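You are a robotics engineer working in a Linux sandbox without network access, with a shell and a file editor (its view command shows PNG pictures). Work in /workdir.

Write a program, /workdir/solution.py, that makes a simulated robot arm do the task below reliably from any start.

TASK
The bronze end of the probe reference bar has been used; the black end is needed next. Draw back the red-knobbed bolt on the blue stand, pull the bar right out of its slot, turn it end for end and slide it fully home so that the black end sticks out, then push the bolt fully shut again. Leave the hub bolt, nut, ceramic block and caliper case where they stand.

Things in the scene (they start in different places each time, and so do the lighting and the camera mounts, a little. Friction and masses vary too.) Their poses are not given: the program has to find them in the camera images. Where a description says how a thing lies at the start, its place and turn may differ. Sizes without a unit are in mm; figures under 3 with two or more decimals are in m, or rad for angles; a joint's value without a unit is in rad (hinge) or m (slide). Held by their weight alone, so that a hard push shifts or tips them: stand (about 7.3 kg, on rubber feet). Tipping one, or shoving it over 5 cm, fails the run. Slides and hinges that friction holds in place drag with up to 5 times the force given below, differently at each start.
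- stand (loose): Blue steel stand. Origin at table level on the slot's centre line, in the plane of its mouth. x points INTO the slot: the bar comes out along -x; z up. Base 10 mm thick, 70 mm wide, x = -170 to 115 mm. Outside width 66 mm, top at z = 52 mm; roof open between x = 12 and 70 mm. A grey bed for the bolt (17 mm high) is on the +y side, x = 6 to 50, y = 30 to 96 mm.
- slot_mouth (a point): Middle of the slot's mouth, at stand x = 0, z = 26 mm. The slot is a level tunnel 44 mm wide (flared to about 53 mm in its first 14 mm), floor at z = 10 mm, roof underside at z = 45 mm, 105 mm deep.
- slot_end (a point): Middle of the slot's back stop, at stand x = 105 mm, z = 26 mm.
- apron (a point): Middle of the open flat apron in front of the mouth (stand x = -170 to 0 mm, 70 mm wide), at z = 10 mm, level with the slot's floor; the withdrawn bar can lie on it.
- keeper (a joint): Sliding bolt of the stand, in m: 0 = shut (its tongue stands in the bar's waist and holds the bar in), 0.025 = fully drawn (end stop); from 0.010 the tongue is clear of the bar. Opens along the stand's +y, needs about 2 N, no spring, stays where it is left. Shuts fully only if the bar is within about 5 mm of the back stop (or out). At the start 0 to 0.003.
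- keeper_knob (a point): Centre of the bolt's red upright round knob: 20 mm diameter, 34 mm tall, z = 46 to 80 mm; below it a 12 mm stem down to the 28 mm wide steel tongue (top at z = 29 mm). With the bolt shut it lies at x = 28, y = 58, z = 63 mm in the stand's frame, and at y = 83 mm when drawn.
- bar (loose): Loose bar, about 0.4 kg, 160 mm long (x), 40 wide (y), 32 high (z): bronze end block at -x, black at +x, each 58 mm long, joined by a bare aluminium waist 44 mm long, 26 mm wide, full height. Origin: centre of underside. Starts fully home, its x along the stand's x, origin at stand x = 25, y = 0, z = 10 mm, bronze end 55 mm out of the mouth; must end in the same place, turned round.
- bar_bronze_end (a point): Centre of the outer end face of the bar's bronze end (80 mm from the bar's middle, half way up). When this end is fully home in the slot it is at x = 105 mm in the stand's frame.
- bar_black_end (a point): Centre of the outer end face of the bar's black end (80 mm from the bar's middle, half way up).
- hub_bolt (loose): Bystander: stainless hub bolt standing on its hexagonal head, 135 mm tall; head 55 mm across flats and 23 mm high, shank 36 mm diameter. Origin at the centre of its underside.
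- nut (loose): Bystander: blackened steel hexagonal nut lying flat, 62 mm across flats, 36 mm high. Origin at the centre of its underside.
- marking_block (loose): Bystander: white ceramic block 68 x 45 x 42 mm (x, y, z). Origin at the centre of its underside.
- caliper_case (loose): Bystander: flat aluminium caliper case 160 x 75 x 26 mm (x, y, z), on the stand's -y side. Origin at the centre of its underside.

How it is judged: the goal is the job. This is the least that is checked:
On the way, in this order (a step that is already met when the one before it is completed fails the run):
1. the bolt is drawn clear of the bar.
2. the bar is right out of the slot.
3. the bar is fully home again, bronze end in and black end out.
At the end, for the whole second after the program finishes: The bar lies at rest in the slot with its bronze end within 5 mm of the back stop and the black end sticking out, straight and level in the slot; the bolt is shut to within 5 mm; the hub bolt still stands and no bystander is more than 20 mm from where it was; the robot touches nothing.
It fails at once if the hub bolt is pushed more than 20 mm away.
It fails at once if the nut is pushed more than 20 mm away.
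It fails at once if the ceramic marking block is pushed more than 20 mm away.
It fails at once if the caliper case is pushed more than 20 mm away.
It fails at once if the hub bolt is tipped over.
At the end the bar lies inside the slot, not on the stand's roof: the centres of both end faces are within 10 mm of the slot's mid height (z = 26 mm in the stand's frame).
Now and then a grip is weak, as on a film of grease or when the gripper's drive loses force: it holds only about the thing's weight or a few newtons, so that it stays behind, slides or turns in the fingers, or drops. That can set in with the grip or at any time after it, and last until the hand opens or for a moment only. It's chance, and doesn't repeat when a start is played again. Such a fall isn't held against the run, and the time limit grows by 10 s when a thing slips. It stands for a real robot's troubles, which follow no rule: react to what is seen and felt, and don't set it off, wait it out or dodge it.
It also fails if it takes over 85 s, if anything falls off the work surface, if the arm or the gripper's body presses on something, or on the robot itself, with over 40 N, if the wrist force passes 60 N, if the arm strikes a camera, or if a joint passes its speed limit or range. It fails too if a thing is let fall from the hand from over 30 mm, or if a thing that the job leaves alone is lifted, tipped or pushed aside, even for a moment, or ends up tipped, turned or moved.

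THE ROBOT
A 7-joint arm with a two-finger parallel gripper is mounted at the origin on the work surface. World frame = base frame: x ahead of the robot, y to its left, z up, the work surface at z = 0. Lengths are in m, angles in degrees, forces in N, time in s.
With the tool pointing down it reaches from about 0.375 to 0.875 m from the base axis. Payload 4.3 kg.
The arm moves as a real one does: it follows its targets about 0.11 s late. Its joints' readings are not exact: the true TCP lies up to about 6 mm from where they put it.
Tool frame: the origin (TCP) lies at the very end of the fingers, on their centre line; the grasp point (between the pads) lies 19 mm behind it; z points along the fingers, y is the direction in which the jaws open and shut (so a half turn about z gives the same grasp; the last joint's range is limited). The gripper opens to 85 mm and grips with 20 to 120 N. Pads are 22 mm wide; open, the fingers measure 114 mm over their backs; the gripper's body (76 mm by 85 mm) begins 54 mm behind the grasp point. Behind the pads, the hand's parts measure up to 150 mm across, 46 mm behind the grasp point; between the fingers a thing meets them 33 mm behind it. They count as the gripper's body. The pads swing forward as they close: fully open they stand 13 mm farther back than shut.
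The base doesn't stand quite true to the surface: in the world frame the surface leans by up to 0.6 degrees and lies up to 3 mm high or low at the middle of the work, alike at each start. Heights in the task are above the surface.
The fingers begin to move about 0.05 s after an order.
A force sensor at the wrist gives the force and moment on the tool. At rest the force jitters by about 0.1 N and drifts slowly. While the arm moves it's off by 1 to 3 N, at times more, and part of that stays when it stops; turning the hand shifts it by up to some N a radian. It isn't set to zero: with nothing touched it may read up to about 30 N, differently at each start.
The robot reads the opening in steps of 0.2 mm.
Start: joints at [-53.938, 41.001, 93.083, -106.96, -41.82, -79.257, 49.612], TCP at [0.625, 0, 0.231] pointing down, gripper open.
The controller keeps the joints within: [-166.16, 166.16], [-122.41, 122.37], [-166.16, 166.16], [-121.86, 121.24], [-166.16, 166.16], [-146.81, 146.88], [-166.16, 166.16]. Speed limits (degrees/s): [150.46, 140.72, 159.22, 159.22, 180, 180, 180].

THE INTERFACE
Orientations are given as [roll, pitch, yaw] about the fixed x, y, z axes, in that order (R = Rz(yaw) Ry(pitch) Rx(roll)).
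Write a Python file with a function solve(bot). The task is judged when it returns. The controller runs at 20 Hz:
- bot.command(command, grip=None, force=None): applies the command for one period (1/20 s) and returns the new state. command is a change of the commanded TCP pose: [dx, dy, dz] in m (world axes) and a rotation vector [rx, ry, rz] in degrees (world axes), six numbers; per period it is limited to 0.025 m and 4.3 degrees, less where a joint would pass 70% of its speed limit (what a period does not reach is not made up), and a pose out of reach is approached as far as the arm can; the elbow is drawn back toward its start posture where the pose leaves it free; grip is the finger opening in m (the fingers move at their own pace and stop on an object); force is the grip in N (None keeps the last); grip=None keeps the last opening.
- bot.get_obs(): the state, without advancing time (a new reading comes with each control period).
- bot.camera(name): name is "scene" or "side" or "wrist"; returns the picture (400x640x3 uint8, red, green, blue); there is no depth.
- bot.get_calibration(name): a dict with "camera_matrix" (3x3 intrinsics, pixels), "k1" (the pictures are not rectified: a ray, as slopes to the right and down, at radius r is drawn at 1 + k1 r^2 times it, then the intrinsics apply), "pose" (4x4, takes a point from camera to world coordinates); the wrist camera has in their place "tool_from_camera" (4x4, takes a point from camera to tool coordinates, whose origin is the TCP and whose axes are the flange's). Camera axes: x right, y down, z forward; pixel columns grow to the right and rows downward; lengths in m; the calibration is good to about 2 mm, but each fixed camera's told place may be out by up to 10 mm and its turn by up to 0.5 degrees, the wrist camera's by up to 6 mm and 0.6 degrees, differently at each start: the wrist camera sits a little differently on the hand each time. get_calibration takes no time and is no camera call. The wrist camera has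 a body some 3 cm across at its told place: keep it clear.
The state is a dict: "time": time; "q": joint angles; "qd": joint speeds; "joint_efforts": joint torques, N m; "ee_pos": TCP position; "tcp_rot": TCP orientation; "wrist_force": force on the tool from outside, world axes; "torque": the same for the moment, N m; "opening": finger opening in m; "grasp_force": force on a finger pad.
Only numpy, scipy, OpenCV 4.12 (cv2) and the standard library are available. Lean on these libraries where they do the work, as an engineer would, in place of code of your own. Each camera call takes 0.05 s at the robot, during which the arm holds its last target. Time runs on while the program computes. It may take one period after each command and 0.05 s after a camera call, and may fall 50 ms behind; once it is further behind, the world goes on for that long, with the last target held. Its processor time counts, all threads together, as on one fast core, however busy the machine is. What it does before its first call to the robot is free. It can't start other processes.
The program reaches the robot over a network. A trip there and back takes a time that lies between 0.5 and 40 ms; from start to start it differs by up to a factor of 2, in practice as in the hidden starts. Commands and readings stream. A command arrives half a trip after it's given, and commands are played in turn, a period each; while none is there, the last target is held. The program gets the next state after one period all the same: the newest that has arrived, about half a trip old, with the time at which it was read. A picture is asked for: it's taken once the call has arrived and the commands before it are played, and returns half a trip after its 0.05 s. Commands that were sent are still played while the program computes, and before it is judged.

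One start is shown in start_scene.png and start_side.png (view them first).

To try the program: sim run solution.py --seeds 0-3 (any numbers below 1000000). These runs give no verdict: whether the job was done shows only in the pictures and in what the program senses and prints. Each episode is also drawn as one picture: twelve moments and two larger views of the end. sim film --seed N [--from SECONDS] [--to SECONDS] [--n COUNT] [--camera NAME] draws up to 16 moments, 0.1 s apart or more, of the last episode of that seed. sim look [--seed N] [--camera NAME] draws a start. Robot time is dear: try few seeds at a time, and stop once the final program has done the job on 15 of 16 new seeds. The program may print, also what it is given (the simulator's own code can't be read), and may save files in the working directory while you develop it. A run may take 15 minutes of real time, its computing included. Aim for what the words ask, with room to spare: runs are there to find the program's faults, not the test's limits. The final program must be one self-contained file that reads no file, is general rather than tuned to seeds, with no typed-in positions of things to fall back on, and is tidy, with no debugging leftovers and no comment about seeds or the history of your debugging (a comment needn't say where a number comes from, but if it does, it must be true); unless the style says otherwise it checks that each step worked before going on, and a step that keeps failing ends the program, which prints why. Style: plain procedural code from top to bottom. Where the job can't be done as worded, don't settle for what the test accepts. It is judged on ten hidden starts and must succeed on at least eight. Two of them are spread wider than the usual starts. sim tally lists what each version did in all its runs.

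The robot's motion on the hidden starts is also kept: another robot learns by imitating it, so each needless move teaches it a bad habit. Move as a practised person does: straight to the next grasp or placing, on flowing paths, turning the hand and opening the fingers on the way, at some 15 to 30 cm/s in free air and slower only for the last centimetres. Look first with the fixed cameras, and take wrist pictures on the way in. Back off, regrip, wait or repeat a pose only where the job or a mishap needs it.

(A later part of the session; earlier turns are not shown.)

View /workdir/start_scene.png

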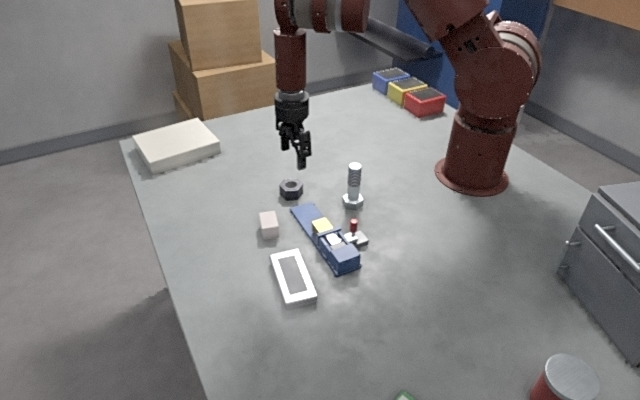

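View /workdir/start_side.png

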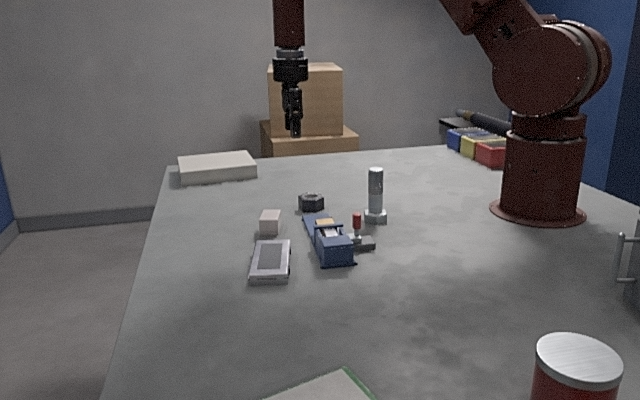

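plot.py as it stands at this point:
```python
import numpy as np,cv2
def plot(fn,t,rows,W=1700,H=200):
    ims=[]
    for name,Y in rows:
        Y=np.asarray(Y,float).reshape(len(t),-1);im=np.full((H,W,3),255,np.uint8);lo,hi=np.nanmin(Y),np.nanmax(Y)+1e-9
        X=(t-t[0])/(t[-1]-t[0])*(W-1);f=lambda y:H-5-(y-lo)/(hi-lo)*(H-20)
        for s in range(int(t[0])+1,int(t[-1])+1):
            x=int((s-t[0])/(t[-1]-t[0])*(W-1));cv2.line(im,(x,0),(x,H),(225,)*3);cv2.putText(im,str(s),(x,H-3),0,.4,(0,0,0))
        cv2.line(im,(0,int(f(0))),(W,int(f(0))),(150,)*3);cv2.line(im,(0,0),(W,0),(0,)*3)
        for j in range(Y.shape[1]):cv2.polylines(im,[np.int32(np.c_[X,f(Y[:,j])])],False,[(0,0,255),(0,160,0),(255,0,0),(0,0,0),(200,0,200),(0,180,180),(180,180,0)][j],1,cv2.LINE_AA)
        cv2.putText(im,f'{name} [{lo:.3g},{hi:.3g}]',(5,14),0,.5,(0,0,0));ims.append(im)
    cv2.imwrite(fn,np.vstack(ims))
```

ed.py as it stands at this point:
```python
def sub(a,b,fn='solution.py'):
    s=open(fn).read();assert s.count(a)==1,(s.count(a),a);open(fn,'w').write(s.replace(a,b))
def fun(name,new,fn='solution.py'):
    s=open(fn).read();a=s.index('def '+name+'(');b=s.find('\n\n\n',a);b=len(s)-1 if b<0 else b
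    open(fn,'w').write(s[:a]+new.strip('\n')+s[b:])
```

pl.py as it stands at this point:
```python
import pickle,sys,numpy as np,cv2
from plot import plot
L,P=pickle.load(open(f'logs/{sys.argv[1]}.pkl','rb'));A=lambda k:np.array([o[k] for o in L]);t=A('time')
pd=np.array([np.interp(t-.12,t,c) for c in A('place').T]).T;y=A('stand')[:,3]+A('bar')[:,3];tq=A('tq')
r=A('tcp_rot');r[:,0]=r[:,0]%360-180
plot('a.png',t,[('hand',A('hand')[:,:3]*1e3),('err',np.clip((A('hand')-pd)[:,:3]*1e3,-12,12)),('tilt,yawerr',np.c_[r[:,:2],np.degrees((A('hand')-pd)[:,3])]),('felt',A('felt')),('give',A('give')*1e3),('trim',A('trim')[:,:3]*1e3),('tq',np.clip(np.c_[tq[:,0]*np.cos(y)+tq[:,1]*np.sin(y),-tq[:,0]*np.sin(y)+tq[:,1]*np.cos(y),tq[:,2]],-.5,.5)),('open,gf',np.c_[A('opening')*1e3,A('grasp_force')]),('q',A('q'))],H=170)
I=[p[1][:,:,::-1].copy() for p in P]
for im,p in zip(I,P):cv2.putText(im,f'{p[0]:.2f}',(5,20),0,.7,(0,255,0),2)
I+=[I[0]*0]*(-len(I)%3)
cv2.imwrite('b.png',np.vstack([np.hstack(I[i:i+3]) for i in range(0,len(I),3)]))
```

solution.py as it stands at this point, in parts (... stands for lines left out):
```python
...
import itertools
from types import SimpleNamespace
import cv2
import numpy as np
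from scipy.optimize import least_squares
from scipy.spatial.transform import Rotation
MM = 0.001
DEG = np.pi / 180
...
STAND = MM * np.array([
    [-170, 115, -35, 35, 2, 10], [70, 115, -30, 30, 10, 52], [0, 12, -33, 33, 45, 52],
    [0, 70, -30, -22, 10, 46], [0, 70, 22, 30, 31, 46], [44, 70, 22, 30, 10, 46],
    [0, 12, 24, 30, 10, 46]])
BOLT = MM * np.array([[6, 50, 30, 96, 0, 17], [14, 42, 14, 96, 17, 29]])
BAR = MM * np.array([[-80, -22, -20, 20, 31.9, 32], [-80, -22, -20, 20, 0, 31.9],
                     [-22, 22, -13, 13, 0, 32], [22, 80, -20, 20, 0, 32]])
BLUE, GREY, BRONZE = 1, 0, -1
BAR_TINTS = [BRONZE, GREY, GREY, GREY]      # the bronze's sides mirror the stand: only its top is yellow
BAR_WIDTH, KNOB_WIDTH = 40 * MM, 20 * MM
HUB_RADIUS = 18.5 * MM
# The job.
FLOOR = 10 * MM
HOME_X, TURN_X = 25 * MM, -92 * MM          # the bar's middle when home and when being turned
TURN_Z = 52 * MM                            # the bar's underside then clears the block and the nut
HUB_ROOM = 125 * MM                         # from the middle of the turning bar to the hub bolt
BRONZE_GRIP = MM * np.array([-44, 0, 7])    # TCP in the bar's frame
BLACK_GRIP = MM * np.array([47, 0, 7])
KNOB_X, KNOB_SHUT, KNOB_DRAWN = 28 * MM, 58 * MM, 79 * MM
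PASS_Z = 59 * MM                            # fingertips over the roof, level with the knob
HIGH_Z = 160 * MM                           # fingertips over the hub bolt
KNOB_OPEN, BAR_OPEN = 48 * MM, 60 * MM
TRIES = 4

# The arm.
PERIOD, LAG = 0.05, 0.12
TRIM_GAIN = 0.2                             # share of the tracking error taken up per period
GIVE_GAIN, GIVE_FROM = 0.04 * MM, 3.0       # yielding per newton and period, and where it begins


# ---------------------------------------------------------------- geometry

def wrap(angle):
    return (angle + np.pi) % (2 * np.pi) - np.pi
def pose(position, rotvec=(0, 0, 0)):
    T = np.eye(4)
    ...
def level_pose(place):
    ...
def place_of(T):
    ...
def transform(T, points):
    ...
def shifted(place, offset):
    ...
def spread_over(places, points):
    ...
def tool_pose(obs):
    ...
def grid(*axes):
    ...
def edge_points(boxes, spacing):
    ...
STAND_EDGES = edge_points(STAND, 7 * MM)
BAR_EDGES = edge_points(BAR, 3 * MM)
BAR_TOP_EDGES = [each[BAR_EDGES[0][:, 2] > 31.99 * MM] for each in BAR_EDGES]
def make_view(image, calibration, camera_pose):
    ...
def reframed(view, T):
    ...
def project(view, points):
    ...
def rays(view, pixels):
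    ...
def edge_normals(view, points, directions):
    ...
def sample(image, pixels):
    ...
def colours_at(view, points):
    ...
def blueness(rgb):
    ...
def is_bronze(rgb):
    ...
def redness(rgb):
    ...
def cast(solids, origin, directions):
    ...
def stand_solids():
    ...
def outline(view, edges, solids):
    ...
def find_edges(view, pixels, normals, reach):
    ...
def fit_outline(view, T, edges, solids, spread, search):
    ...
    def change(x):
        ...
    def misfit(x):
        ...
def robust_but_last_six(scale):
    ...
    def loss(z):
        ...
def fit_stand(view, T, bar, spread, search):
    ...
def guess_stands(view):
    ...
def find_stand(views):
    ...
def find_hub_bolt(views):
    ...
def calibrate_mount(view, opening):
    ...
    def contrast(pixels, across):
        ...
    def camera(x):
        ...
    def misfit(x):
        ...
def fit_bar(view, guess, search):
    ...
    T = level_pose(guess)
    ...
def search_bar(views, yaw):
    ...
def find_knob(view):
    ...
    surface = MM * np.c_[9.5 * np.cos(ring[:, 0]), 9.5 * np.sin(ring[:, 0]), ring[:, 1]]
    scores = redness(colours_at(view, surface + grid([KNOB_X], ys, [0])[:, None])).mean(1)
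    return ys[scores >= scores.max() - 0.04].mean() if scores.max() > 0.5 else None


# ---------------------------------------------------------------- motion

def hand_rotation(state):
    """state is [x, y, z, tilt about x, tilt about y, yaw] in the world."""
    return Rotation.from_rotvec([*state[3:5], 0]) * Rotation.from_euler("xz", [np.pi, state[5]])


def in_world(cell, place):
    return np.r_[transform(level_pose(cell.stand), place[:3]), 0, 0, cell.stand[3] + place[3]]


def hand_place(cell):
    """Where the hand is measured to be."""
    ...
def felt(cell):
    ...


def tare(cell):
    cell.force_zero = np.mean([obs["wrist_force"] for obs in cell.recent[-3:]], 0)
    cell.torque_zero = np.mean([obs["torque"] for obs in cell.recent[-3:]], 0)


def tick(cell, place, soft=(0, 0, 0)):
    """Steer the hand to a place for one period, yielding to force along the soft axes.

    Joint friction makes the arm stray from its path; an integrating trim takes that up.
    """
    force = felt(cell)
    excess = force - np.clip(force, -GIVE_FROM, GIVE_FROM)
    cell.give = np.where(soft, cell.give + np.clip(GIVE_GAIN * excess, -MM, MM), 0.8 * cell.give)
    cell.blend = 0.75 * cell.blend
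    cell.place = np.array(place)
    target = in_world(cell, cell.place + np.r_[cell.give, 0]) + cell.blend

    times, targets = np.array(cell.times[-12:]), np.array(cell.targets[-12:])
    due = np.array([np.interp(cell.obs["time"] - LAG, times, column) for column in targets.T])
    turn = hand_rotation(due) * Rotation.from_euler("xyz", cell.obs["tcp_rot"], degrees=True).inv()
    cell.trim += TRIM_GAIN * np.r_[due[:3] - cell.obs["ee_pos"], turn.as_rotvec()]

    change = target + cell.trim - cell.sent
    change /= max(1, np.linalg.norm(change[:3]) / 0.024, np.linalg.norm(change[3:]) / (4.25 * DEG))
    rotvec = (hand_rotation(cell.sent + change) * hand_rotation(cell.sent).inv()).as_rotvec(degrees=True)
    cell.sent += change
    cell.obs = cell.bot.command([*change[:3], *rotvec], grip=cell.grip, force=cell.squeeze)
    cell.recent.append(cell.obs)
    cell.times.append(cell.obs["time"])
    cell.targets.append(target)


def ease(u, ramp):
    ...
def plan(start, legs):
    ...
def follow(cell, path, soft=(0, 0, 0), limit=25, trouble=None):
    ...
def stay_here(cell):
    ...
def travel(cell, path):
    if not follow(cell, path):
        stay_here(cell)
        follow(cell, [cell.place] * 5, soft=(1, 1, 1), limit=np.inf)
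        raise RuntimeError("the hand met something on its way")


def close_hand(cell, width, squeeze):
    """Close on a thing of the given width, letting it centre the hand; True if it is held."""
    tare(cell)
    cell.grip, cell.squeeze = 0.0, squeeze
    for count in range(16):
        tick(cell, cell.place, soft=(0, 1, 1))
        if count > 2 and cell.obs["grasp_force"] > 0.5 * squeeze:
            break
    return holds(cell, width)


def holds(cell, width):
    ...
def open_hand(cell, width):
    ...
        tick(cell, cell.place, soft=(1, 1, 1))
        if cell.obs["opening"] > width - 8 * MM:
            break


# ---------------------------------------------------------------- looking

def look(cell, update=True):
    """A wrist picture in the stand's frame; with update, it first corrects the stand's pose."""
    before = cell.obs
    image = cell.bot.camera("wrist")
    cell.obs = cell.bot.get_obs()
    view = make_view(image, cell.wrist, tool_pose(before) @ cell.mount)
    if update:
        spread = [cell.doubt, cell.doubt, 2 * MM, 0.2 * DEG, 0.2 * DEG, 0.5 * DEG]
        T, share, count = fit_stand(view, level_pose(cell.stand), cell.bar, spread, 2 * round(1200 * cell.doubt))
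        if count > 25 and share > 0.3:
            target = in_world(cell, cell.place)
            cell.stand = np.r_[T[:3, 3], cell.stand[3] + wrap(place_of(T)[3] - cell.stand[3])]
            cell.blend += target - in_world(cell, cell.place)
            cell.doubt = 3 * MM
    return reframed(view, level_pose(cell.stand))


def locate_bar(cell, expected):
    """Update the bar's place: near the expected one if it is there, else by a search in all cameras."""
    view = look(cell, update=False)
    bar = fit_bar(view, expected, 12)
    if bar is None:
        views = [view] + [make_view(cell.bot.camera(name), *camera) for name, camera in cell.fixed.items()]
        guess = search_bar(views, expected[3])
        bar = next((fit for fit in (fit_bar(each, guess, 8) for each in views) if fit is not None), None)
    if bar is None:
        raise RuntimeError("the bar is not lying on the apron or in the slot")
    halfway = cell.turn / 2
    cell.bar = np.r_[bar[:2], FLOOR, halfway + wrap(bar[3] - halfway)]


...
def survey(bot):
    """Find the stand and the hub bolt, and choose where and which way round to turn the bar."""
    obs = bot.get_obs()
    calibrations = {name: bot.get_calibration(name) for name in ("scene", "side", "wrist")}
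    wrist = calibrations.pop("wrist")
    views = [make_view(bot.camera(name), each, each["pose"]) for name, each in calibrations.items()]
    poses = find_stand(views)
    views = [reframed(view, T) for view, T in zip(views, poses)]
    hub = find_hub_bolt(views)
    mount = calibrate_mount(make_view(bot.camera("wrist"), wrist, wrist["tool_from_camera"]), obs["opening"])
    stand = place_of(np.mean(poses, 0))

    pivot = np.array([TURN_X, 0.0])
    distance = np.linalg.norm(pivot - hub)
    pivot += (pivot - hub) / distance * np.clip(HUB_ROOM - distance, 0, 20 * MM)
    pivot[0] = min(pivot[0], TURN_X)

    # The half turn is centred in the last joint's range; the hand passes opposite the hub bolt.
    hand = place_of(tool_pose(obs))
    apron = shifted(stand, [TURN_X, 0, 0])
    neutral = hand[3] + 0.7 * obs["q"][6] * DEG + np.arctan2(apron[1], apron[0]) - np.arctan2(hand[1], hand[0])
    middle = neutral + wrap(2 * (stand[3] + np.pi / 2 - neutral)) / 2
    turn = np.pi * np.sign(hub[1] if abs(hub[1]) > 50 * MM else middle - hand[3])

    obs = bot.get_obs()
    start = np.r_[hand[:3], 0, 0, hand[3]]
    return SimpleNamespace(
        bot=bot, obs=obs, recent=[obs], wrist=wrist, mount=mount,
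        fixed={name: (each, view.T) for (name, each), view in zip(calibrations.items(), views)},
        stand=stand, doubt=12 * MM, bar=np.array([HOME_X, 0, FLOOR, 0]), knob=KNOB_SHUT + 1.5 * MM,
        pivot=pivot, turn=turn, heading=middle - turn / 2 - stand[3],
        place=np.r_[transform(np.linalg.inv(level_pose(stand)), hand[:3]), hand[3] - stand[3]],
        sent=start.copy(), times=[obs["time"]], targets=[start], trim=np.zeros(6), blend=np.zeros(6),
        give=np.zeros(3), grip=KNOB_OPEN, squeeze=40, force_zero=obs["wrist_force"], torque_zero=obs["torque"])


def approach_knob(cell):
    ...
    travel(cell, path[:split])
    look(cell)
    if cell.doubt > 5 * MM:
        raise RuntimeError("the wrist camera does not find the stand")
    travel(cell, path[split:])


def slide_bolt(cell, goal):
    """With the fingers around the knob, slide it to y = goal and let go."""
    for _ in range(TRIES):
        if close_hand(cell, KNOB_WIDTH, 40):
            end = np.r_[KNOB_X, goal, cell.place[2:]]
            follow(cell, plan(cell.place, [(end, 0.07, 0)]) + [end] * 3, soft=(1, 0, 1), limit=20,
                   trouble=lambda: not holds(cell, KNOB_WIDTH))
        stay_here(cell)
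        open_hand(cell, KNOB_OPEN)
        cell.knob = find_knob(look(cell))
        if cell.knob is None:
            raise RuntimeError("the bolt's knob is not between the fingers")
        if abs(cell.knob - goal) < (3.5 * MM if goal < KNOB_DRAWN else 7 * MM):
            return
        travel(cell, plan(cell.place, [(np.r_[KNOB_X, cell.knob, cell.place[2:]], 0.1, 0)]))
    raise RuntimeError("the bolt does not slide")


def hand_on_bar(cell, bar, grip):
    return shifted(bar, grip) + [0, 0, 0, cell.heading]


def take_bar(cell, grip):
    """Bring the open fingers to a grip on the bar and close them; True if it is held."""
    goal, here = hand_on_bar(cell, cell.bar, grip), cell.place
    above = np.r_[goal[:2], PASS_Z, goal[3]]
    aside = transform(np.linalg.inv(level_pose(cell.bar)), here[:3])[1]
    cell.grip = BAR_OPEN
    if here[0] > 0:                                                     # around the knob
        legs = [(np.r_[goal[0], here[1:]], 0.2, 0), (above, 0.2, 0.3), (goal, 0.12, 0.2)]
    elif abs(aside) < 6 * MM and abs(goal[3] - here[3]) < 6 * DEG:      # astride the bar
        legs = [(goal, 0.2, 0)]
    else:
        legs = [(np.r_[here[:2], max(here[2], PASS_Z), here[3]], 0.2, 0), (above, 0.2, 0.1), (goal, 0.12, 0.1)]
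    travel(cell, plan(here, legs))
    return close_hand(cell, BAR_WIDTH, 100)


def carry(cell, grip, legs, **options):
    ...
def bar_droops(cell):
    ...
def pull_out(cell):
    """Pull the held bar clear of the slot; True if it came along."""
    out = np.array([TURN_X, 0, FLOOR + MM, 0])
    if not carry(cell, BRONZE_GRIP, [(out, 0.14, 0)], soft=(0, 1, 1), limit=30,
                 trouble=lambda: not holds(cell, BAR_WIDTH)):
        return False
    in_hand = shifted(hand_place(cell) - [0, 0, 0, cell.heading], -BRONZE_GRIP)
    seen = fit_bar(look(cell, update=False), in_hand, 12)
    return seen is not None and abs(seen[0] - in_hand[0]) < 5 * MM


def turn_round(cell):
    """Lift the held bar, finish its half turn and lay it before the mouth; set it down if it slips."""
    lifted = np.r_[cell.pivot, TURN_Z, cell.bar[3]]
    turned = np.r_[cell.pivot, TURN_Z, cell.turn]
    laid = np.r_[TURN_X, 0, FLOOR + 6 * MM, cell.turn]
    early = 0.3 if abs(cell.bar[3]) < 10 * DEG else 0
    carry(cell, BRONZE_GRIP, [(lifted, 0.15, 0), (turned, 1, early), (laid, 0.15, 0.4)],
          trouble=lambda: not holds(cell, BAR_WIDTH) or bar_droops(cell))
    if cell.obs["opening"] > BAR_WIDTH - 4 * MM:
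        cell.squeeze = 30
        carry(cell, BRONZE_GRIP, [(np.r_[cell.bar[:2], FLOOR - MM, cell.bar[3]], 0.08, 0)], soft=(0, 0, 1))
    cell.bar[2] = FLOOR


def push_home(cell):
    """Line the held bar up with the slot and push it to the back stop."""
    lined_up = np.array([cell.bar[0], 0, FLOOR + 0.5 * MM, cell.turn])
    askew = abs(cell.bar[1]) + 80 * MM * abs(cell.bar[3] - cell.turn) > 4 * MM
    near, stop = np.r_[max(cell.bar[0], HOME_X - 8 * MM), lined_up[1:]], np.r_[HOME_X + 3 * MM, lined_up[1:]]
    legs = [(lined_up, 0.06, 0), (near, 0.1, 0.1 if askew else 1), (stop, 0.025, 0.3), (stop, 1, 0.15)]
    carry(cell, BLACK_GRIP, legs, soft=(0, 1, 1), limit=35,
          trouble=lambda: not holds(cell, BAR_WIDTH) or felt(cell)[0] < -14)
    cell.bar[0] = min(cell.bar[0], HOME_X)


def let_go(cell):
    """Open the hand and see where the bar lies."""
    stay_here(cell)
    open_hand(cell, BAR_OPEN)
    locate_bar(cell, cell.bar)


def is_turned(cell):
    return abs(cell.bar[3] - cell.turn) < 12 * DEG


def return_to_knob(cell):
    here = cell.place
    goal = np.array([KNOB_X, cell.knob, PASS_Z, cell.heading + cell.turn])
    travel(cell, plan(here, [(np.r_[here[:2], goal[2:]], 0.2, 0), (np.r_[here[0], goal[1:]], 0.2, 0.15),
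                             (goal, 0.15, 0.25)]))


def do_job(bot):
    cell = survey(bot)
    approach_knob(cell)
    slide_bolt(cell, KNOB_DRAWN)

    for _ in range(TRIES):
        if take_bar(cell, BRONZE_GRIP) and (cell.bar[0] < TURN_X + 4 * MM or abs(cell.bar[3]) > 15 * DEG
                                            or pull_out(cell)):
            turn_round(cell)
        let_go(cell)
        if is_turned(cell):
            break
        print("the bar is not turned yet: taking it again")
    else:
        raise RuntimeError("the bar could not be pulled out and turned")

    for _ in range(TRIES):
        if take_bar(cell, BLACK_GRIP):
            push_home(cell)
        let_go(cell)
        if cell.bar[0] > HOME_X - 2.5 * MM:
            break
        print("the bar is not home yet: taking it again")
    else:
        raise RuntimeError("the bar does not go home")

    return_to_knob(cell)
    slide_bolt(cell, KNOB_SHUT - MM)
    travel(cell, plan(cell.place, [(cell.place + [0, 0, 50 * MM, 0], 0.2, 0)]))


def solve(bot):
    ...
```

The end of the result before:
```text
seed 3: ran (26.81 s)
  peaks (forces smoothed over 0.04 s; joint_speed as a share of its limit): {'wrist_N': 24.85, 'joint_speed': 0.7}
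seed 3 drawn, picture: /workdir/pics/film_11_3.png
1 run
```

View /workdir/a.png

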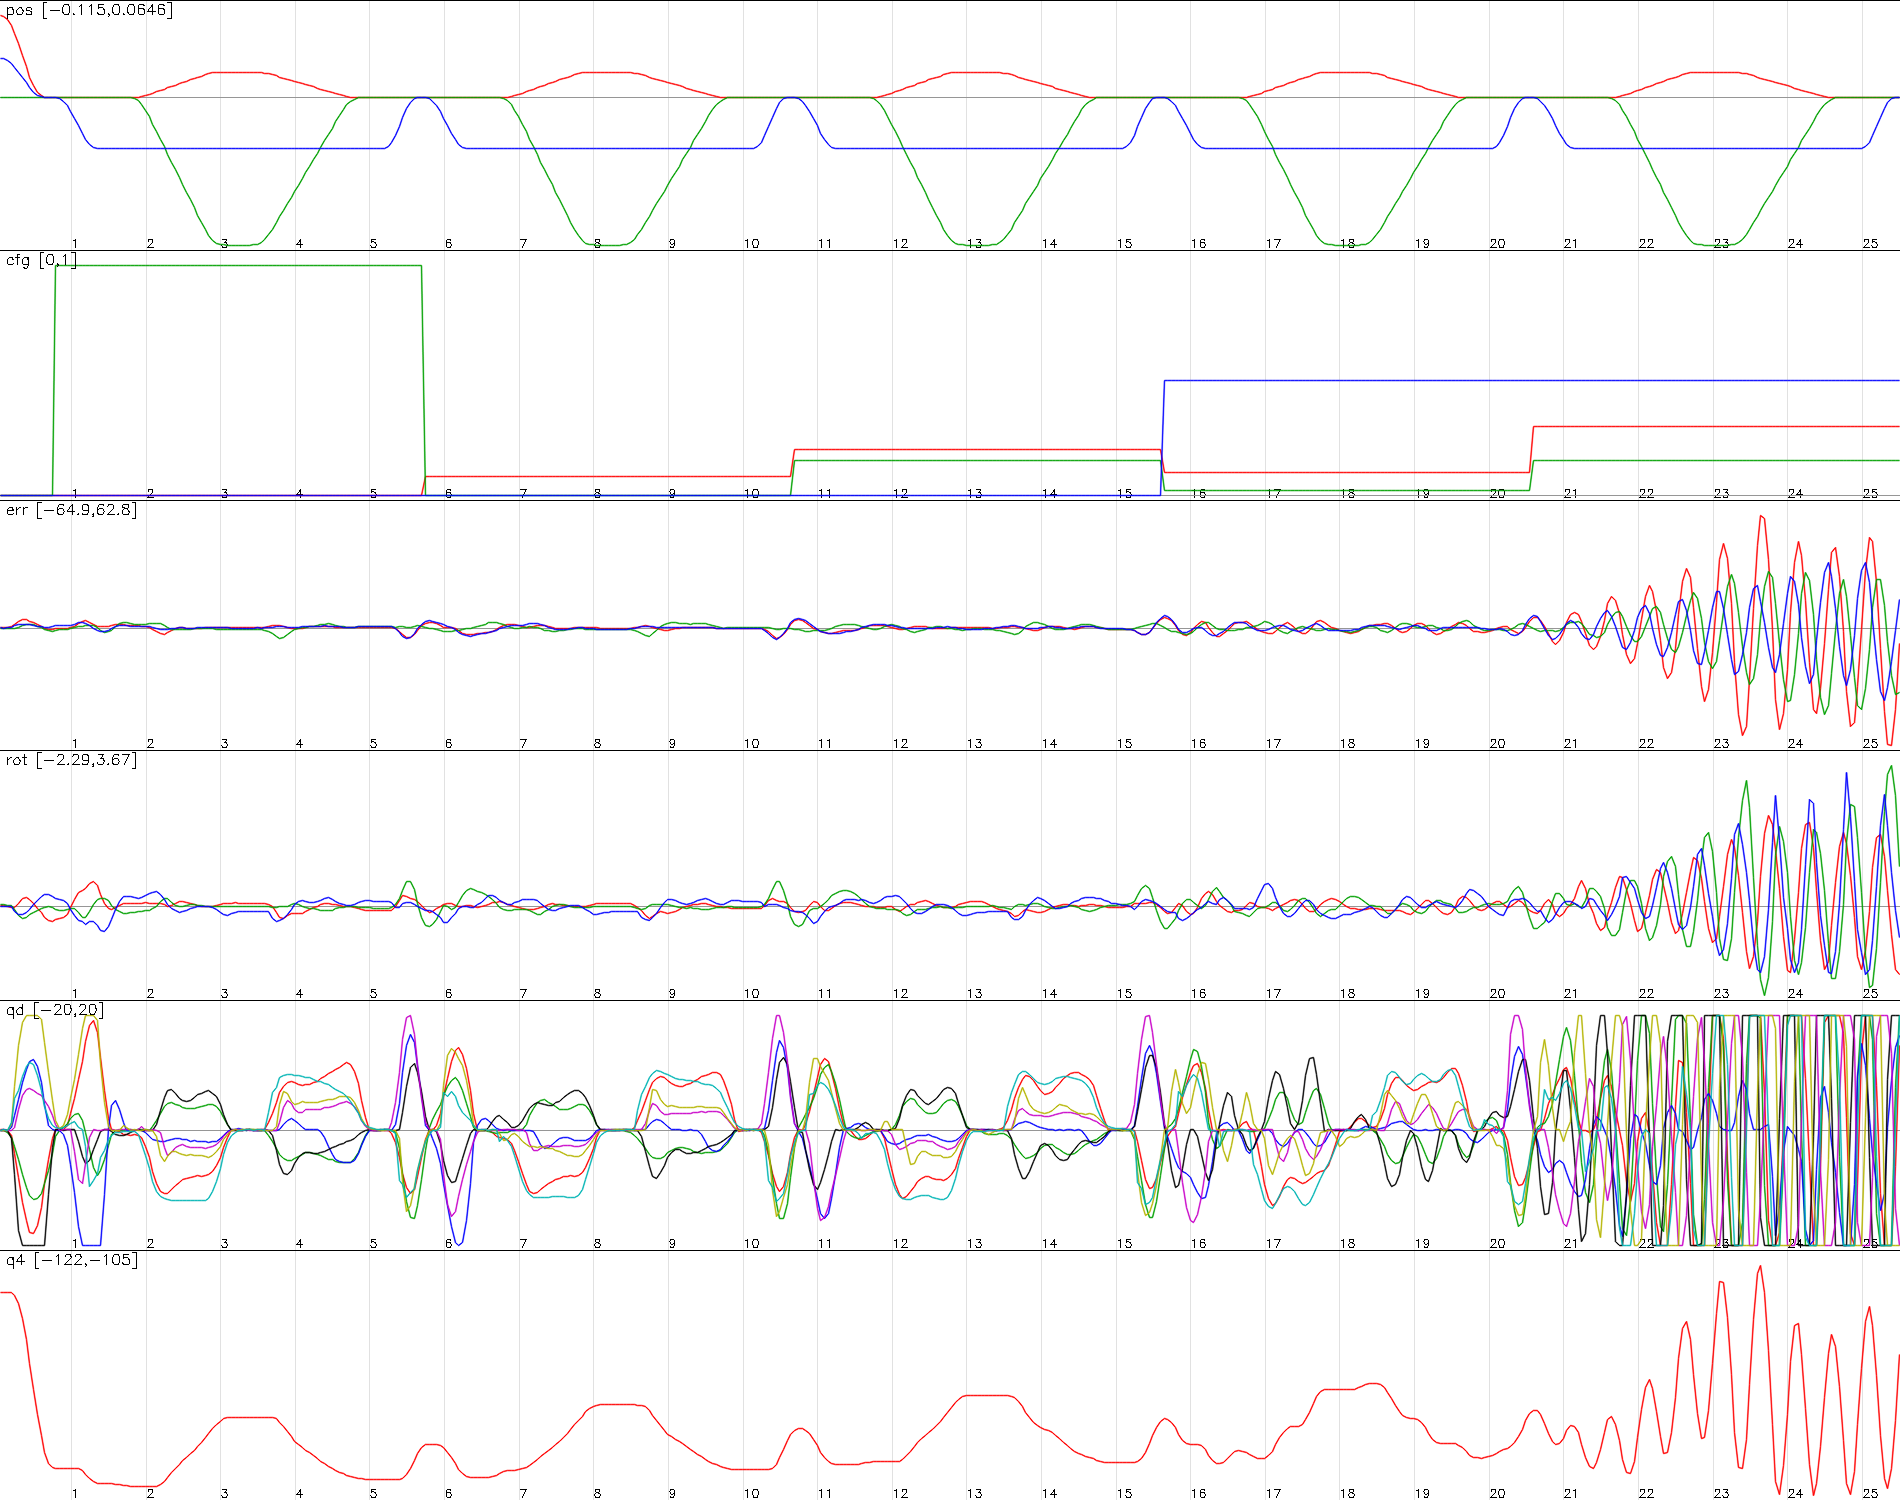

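```bash
cd /workdir; python3 -c "
import pickle,numpy as np
from plot import plot
L=[l for l in pickle.load(open('e/y.pkl','rb')) if l[2]['time']<15.6];A=lambda k:np.array([o[k] for x,g,o in L]);t=A('time');X=np.array([x[:3] for x,g,o in L])
Xd=np.array([np.interp(t-.12,t,c) for c in X.T]).T;r=A('tcp_rot');r[:,0]=r[:,0]%360-180
plot('a.png',t,[('pos',X-X[-1]),('err',(A('ee_pos')-Xd)*1e3),('rot',r)],W=1900,H=350)"
```

View /workdir/a.png

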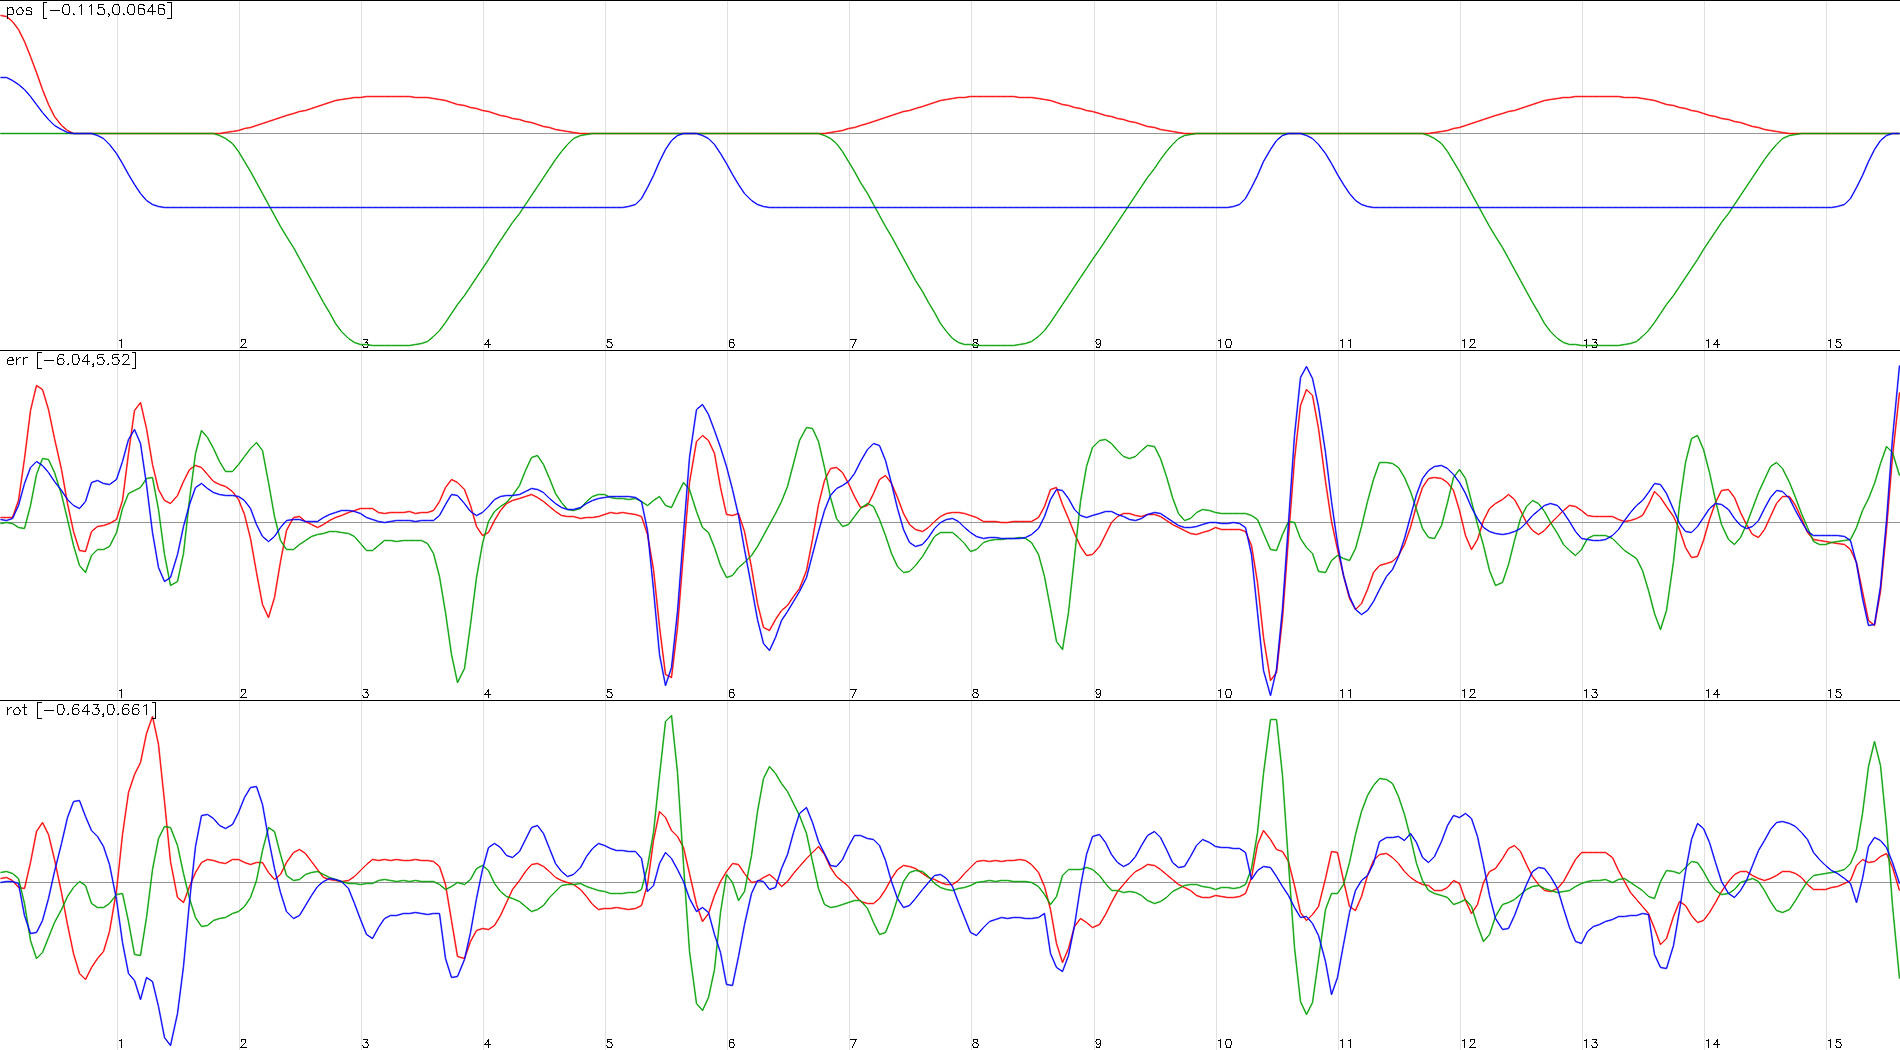

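```bash
cd /workdir; python3 - <<'E'
from ed import *
sub('''PERIOD, LAG = 0.05, 0.12
TRIM_GAIN = 0.2                             # share of the tracking error taken up per period
GIVE_GAIN, GIVE_FROM = 0.04 * MM, 3.0 ''','''PERIOD = 0.05
LIGHT, FIRM = 20, 100                       # grips: a light one slides before the stiff arm can jam the bar
GIVE_GAIN, GIVE_FROM = 0.025 * MM, 3.0''')
sub("58 * MM, 79 * MM","58 * MM, 78 * MM")
sub("KNOB_OPEN, BAR_OPEN = 48 * MM","KNOB_OPEN, BAR_OPEN = 44 * MM")
fun('tick','''
def tick(cell, place, soft=(0, 0, 0)):
    """Steer the hand to a place for one period, yielding to force along the soft axes."""
    force = felt(cell)
    excess = force - np.clip(force, -GIVE_FROM, GIVE_FROM)
    cell.give = np.where(soft, cell.give + GIVE_GAIN * excess, 0.85 * cell.give)
    cell.blend = 0.8 * cell.blend
    cell.place = np.array(place)
    change = in_world(cell, cell.place + np.r_[cell.give, 0]) + cell.blend - cell.sent
    change /= max(1, np.linalg.norm(change[:3]) / 0.024, abs(change[3]) / (4.25 * DEG))
    cell.sent += change
    cell.obs = cell.bot.command([*change[:3], 0, 0, change[3] / DEG], grip=cell.grip, force=cell.squeeze)
    cell.recent.append(cell.obs)
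''')
s=open('solution.py').read();a=s.index('def hand_rotation');b=s.index('def in_world');open('solution.py','w').write(s[:a]+s[b:])
sub("place[:3]), 0, 0, cell.stand[3]","place[:3]), cell.stand[3]")
sub("    start = np.r_[hand[:3], 0, 0, hand[3]]\n","")
sub('sent=start.copy(), times=[obs["time"]], targets=[start], trim=np.zeros(6), blend=np.zeros(6),\n        give=np.zeros(3), grip=KNOB_OPEN, squeeze=40, ','sent=hand, blend=np.zeros(4), give=np.zeros(3), grip=KNOB_OPEN, squeeze=LIGHT,\n        ')
fun('close_hand','''
def close_on_bar(cell):
    """Close lightly, letting the bar centre the hand; True if it is held."""
    cell.grip, cell.squeeze = 0.0, LIGHT
    tick(cell, cell.place)
    tare(cell)
    for _ in range(15):
        tick(cell, cell.place, soft=(0, 1, 1))
        if cell.obs["grasp_force"] > 0.6 * LIGHT:
            break
    return holds_bar(cell)
''')
fun('holds','''
def holds_bar(cell):
    return abs(cell.obs["opening"] - BAR_WIDTH) < 4 * MM and cell.obs["grasp_force"] > 0.4 * LIGHT
''')
s=open('solution.py').read().replace("holds(cell, BAR_WIDTH)","holds_bar(cell)").replace("close_hand(cell, BAR_WIDTH, 100)","close_on_bar(cell)");open('solution.py','w').write(s)
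fun('look','''
def look(cell, update=True):
    """A wrist picture in the stand's frame; with update, it first corrects the stand's pose."""
    before = cell.obs
    image = cell.bot.camera("wrist")
    cell.obs = cell.bot.get_obs()
    share = 1 - PERIOD / max(cell.obs["time"] - before["time"], PERIOD)     # taken a period before it returns
    start, end = tool_pose(before), tool_pose(cell.obs)
    step = np.linalg.inv(start) @ end
    hand = start @ pose(share * step[:3, 3], share * Rotation.from_matrix(step[:3, :3]).as_rotvec())
    view = make_view(image, cell.wrist, hand @ cell.mount)
    if update:
        spread = [cell.doubt, cell.doubt, cell.doubt / 4, 0.2 * DEG, 0.2 * DEG, 0.5 * DEG]
        T, share, count = fit_stand(view, level_pose(cell.stand), cell.bar, spread, 2 * round(1200 * cell.doubt))
        if count > 20 and share > 0.25:
            target = in_world(cell, cell.place)
            cell.stand = np.r_[T[:3, 3], cell.stand[3] + wrap(place_of(T)[3] - cell.stand[3])]
            cell.blend += target - in_world(cell, cell.place)
            cell.doubt = 2 * MM
    return reframed(view, level_pose(cell.stand))
''')
sub("    view = look(cell, update=False)\n    bar =","    view = look(cell)\n    bar =")
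fun('slide_bolt','''
def slide_bolt(cell, goal):
    """With the open fingers either side of the knob, push it to y = goal with one pad."""
    way = np.sign(goal - cell.knob)
    end = np.r_[KNOB_X, goal + way * (KNOB_OPEN - KNOB_WIDTH) / 2, cell.place[2:]]
    for attempt in range(TRIES):
        tare(cell)
        legs = [(end - [0, way * 5 * MM, 0, 0], 0.09, 0), (end, 0.02, 0.2)]
        if not follow(cell, plan(cell.place, legs) + [end] * 2, limit=16 + 5 * attempt):
            stay_here(cell)
        cell.knob = find_knob(look(cell))
        if cell.knob is None:
            raise RuntimeError("the bolt's knob is not between the fingers")
        if cell.knob > KNOB_DRAWN - 5 * MM if way > 0 else cell.knob < KNOB_SHUT + 2 * MM:
            return
        print("the bolt has stopped short: pushing on")
        end[1] += way * 2 * MM
        cell.squeeze = 2 * LIGHT
    raise RuntimeError("the bolt does not slide")
''')
sub('''    in_hand = shifted(hand_place''','''    cell.squeeze = FIRM
    tick(cell, cell.place, soft=(0, 1, 1))
    in_hand = shifted(hand_place''')
sub('''    early = 0.3''','''    cell.squeeze = FIRM
    early = 0.3''')
sub("        cell.squeeze = 30\n","        cell.squeeze = LIGHT\n")
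fun('push_home','''
def push_home(cell):
    """Line the held bar up with the slot and push it until the back stop is felt."""
    lined_up = np.array([cell.bar[0], 0, FLOOR + 0.5 * MM, cell.turn])
    askew = abs(cell.bar[1]) + 80 * MM * abs(cell.bar[3] - cell.turn) > 4 * MM
    near, stop = np.r_[max(cell.bar[0], HOME_X - 5 * MM), lined_up[1:]], np.r_[HOME_X + 3 * MM, lined_up[1:]]
    legs = [(lined_up, 0.06, 0), (near, 0.11, 0.1 if askew else 1), (stop, 0.018, 0.2), (stop, 1, 0.15)]
    carry(cell, BLACK_GRIP, legs, soft=(0, 1, 1), limit=35,
          trouble=lambda: not holds_bar(cell) or felt(cell)[0] < (-12 if cell.bar[0] > HOME_X - MM else -25))
    cell.bar[0] = min(cell.bar[0], HOME_X)
''')
fun('let_go','''
def let_go(cell):
    """Open the hand and see where the bar lies."""
    if np.linalg.norm(felt(cell)) > 10:
        stay_here(cell)
    open_hand(cell, BAR_OPEN)
    locate_bar(cell, cell.bar)
''')
sub("    here = cell.place\n    goal = np.array([KNOB_X, cell.knob, PASS_Z, cell.heading + cell.turn])\n","    here = cell.place\n    goal = np.array([KNOB_X, cell.knob, PASS_Z, cell.heading + cell.turn])\n")
sub('''    travel(cell, plan(here, [(np.r_[here[:2], goal[2:]], 0.2, 0), (np.r_[here[0], goal[1:]], 0.2, 0.15),
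                             (goal, 0.15, 0.25)]))''','''    path = plan(here, [(np.r_[here[:2], goal[2:]], 0.2, 0), (np.r_[here[0], goal[1:]], 0.2, 0.15), (goal, 0.15, 0.25)])
    travel(cell, path[:10])
    cell.grip = KNOB_OPEN
    travel(cell, path[10:])''')
sub("    slide_bolt(cell, KNOB_SHUT - MM)\n","    slide_bolt(cell, KNOB_SHUT - 1.5 * MM)\n    open_hand(cell, KNOB_OPEN + 12 * MM)\n")
sub("trim=cell.trim.copy(),","",'wrap.txt');sub("close_hand","close_on_bar",'wrap.txt')
sub("('trim',A('trim')[:,:3]*1e3),","",'pl.py')
E
cat solution.py wrap.txt > dev.py; sim run dev.py --seeds 3; python3 pl.py 1
```

View /workdir/a.png

View /workdir/b.png

```text
seed 3: ran (17.35 s, 0.11 s of it while the program computed)
  peaks (forces smoothed over 0.04 s; joint_speed as a share of its limit): {'wrist_N': 30.95, 'joint_speed': 0.81}
  printed:
    stand [586.6 -46.9   0.   95.4] pivot [-92.   0.] turn 180 yaw0 -85
    1.51 fit_stand (0.84, 76, array([587. , -33.9,  -0.8,  96.2])) hand [  29.8   40.   171.6 -166.9] F [-0.9  0.6 -1.3] open 44.0 0N
    3.27 fit_stand (0.38, 31, array([588.5, -32.9,  -1.1,  96.2])) hand [  27.5   87.    61.  -180. ] F [ 2.5 -5.7  3.4] open 44.0 3N
    3.27 find_knob 75.0 hand [  26.6   88.6   61.3 -180. ] F [ 2.5 -5.7  3.4] open 44.0 3N
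    3.27 slide_bolt None hand [  26.6   88.6   61.3 -180. ] F [ 2.5 -5.7  3.4] open 44.0 3N
    5.03 close_on_bar True hand [ -17.6   -1.4   16.7 -180. ] F [ 0.1  1.2 -3.6] open 40.0 22N
    6.34 fit_bar [-97.4  -0.1  11.9   0. ] hand [-138.    -1.5   18.6 -180.1] F [-0.3  0.1 -4.4] open 38.4 104N
    6.34 pull_out True hand [-138.    -1.5   18.6 -180.1] F [-0.3  0.1 -4.4] open 38.4 104N
    9.64 turn_round None hand [-47.3  -1.5  21.1   0.2] F [ 1.6  0.8 -3.6] open 38.4 104N
    9.91 fit_stand (0.51, 28, array([585.7, -33. ,  -0.5,  96.6])) hand [-48.3   0.1  16.1   0.2] F [0.9 1.  1.1] open 59.9 0N
    9.91 fit_bar [ -87.5   -4.    10.9 -179. ] hand [-48.5  -2.4  15.6  -0.2] F [0.9 1.  1.1] open 59.9 0N
    10.96 close_on_bar True hand [-134.4   -5.7   17.4    1. ] F [ 3.  -4.6 22.7] open 39.7 22N
    13.01 push_home None hand [-22.1   0.9  17.8  -0.1] F [-14.5   0.3  -2.7] open 39.7 20N
    13.27 fit_stand (0.64, 41, array([585.8, -33.5,   0.1,  96.7])) hand [-20.2  -0.2  18.3  -0.1] F [0.6 0.1 0.3] open 59.9 0N
    13.27 fit_bar [  25.6    0.9   10.3 -179.8] hand [-19.7  -0.   17.6  -0.2] F [0.6 0.1 0.3] open 59.9 0N
    14.72 return_to_knob None hand [27.6 70.2 59.   0.2] F [1.2 0.6 0.7] open 44.0 0N
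    15.38 fit_stand (0.68, 70, array([586.4, -32.7,   0.2,  96.4])) hand [29.4 44.9 56.5 -0.3] F [ 1.2 12.9 12.8] open 44.0 7N
    15.38 find_knob 57.5 hand [28.4 45.8 56.3 -0. ] F [ 1.1 12.9 12.8] open 44.0 7N
    15.38 slide_bolt None hand [28.4 45.8 56.3 -0. ] F [ 1.1 12.9 12.8] open 44.0 7N
    done: the bar is home with its black end out and the bolt is shut
    log 1
seed 3 drawn, picture: /workdir/pics/film_12_3.png
1 run
```

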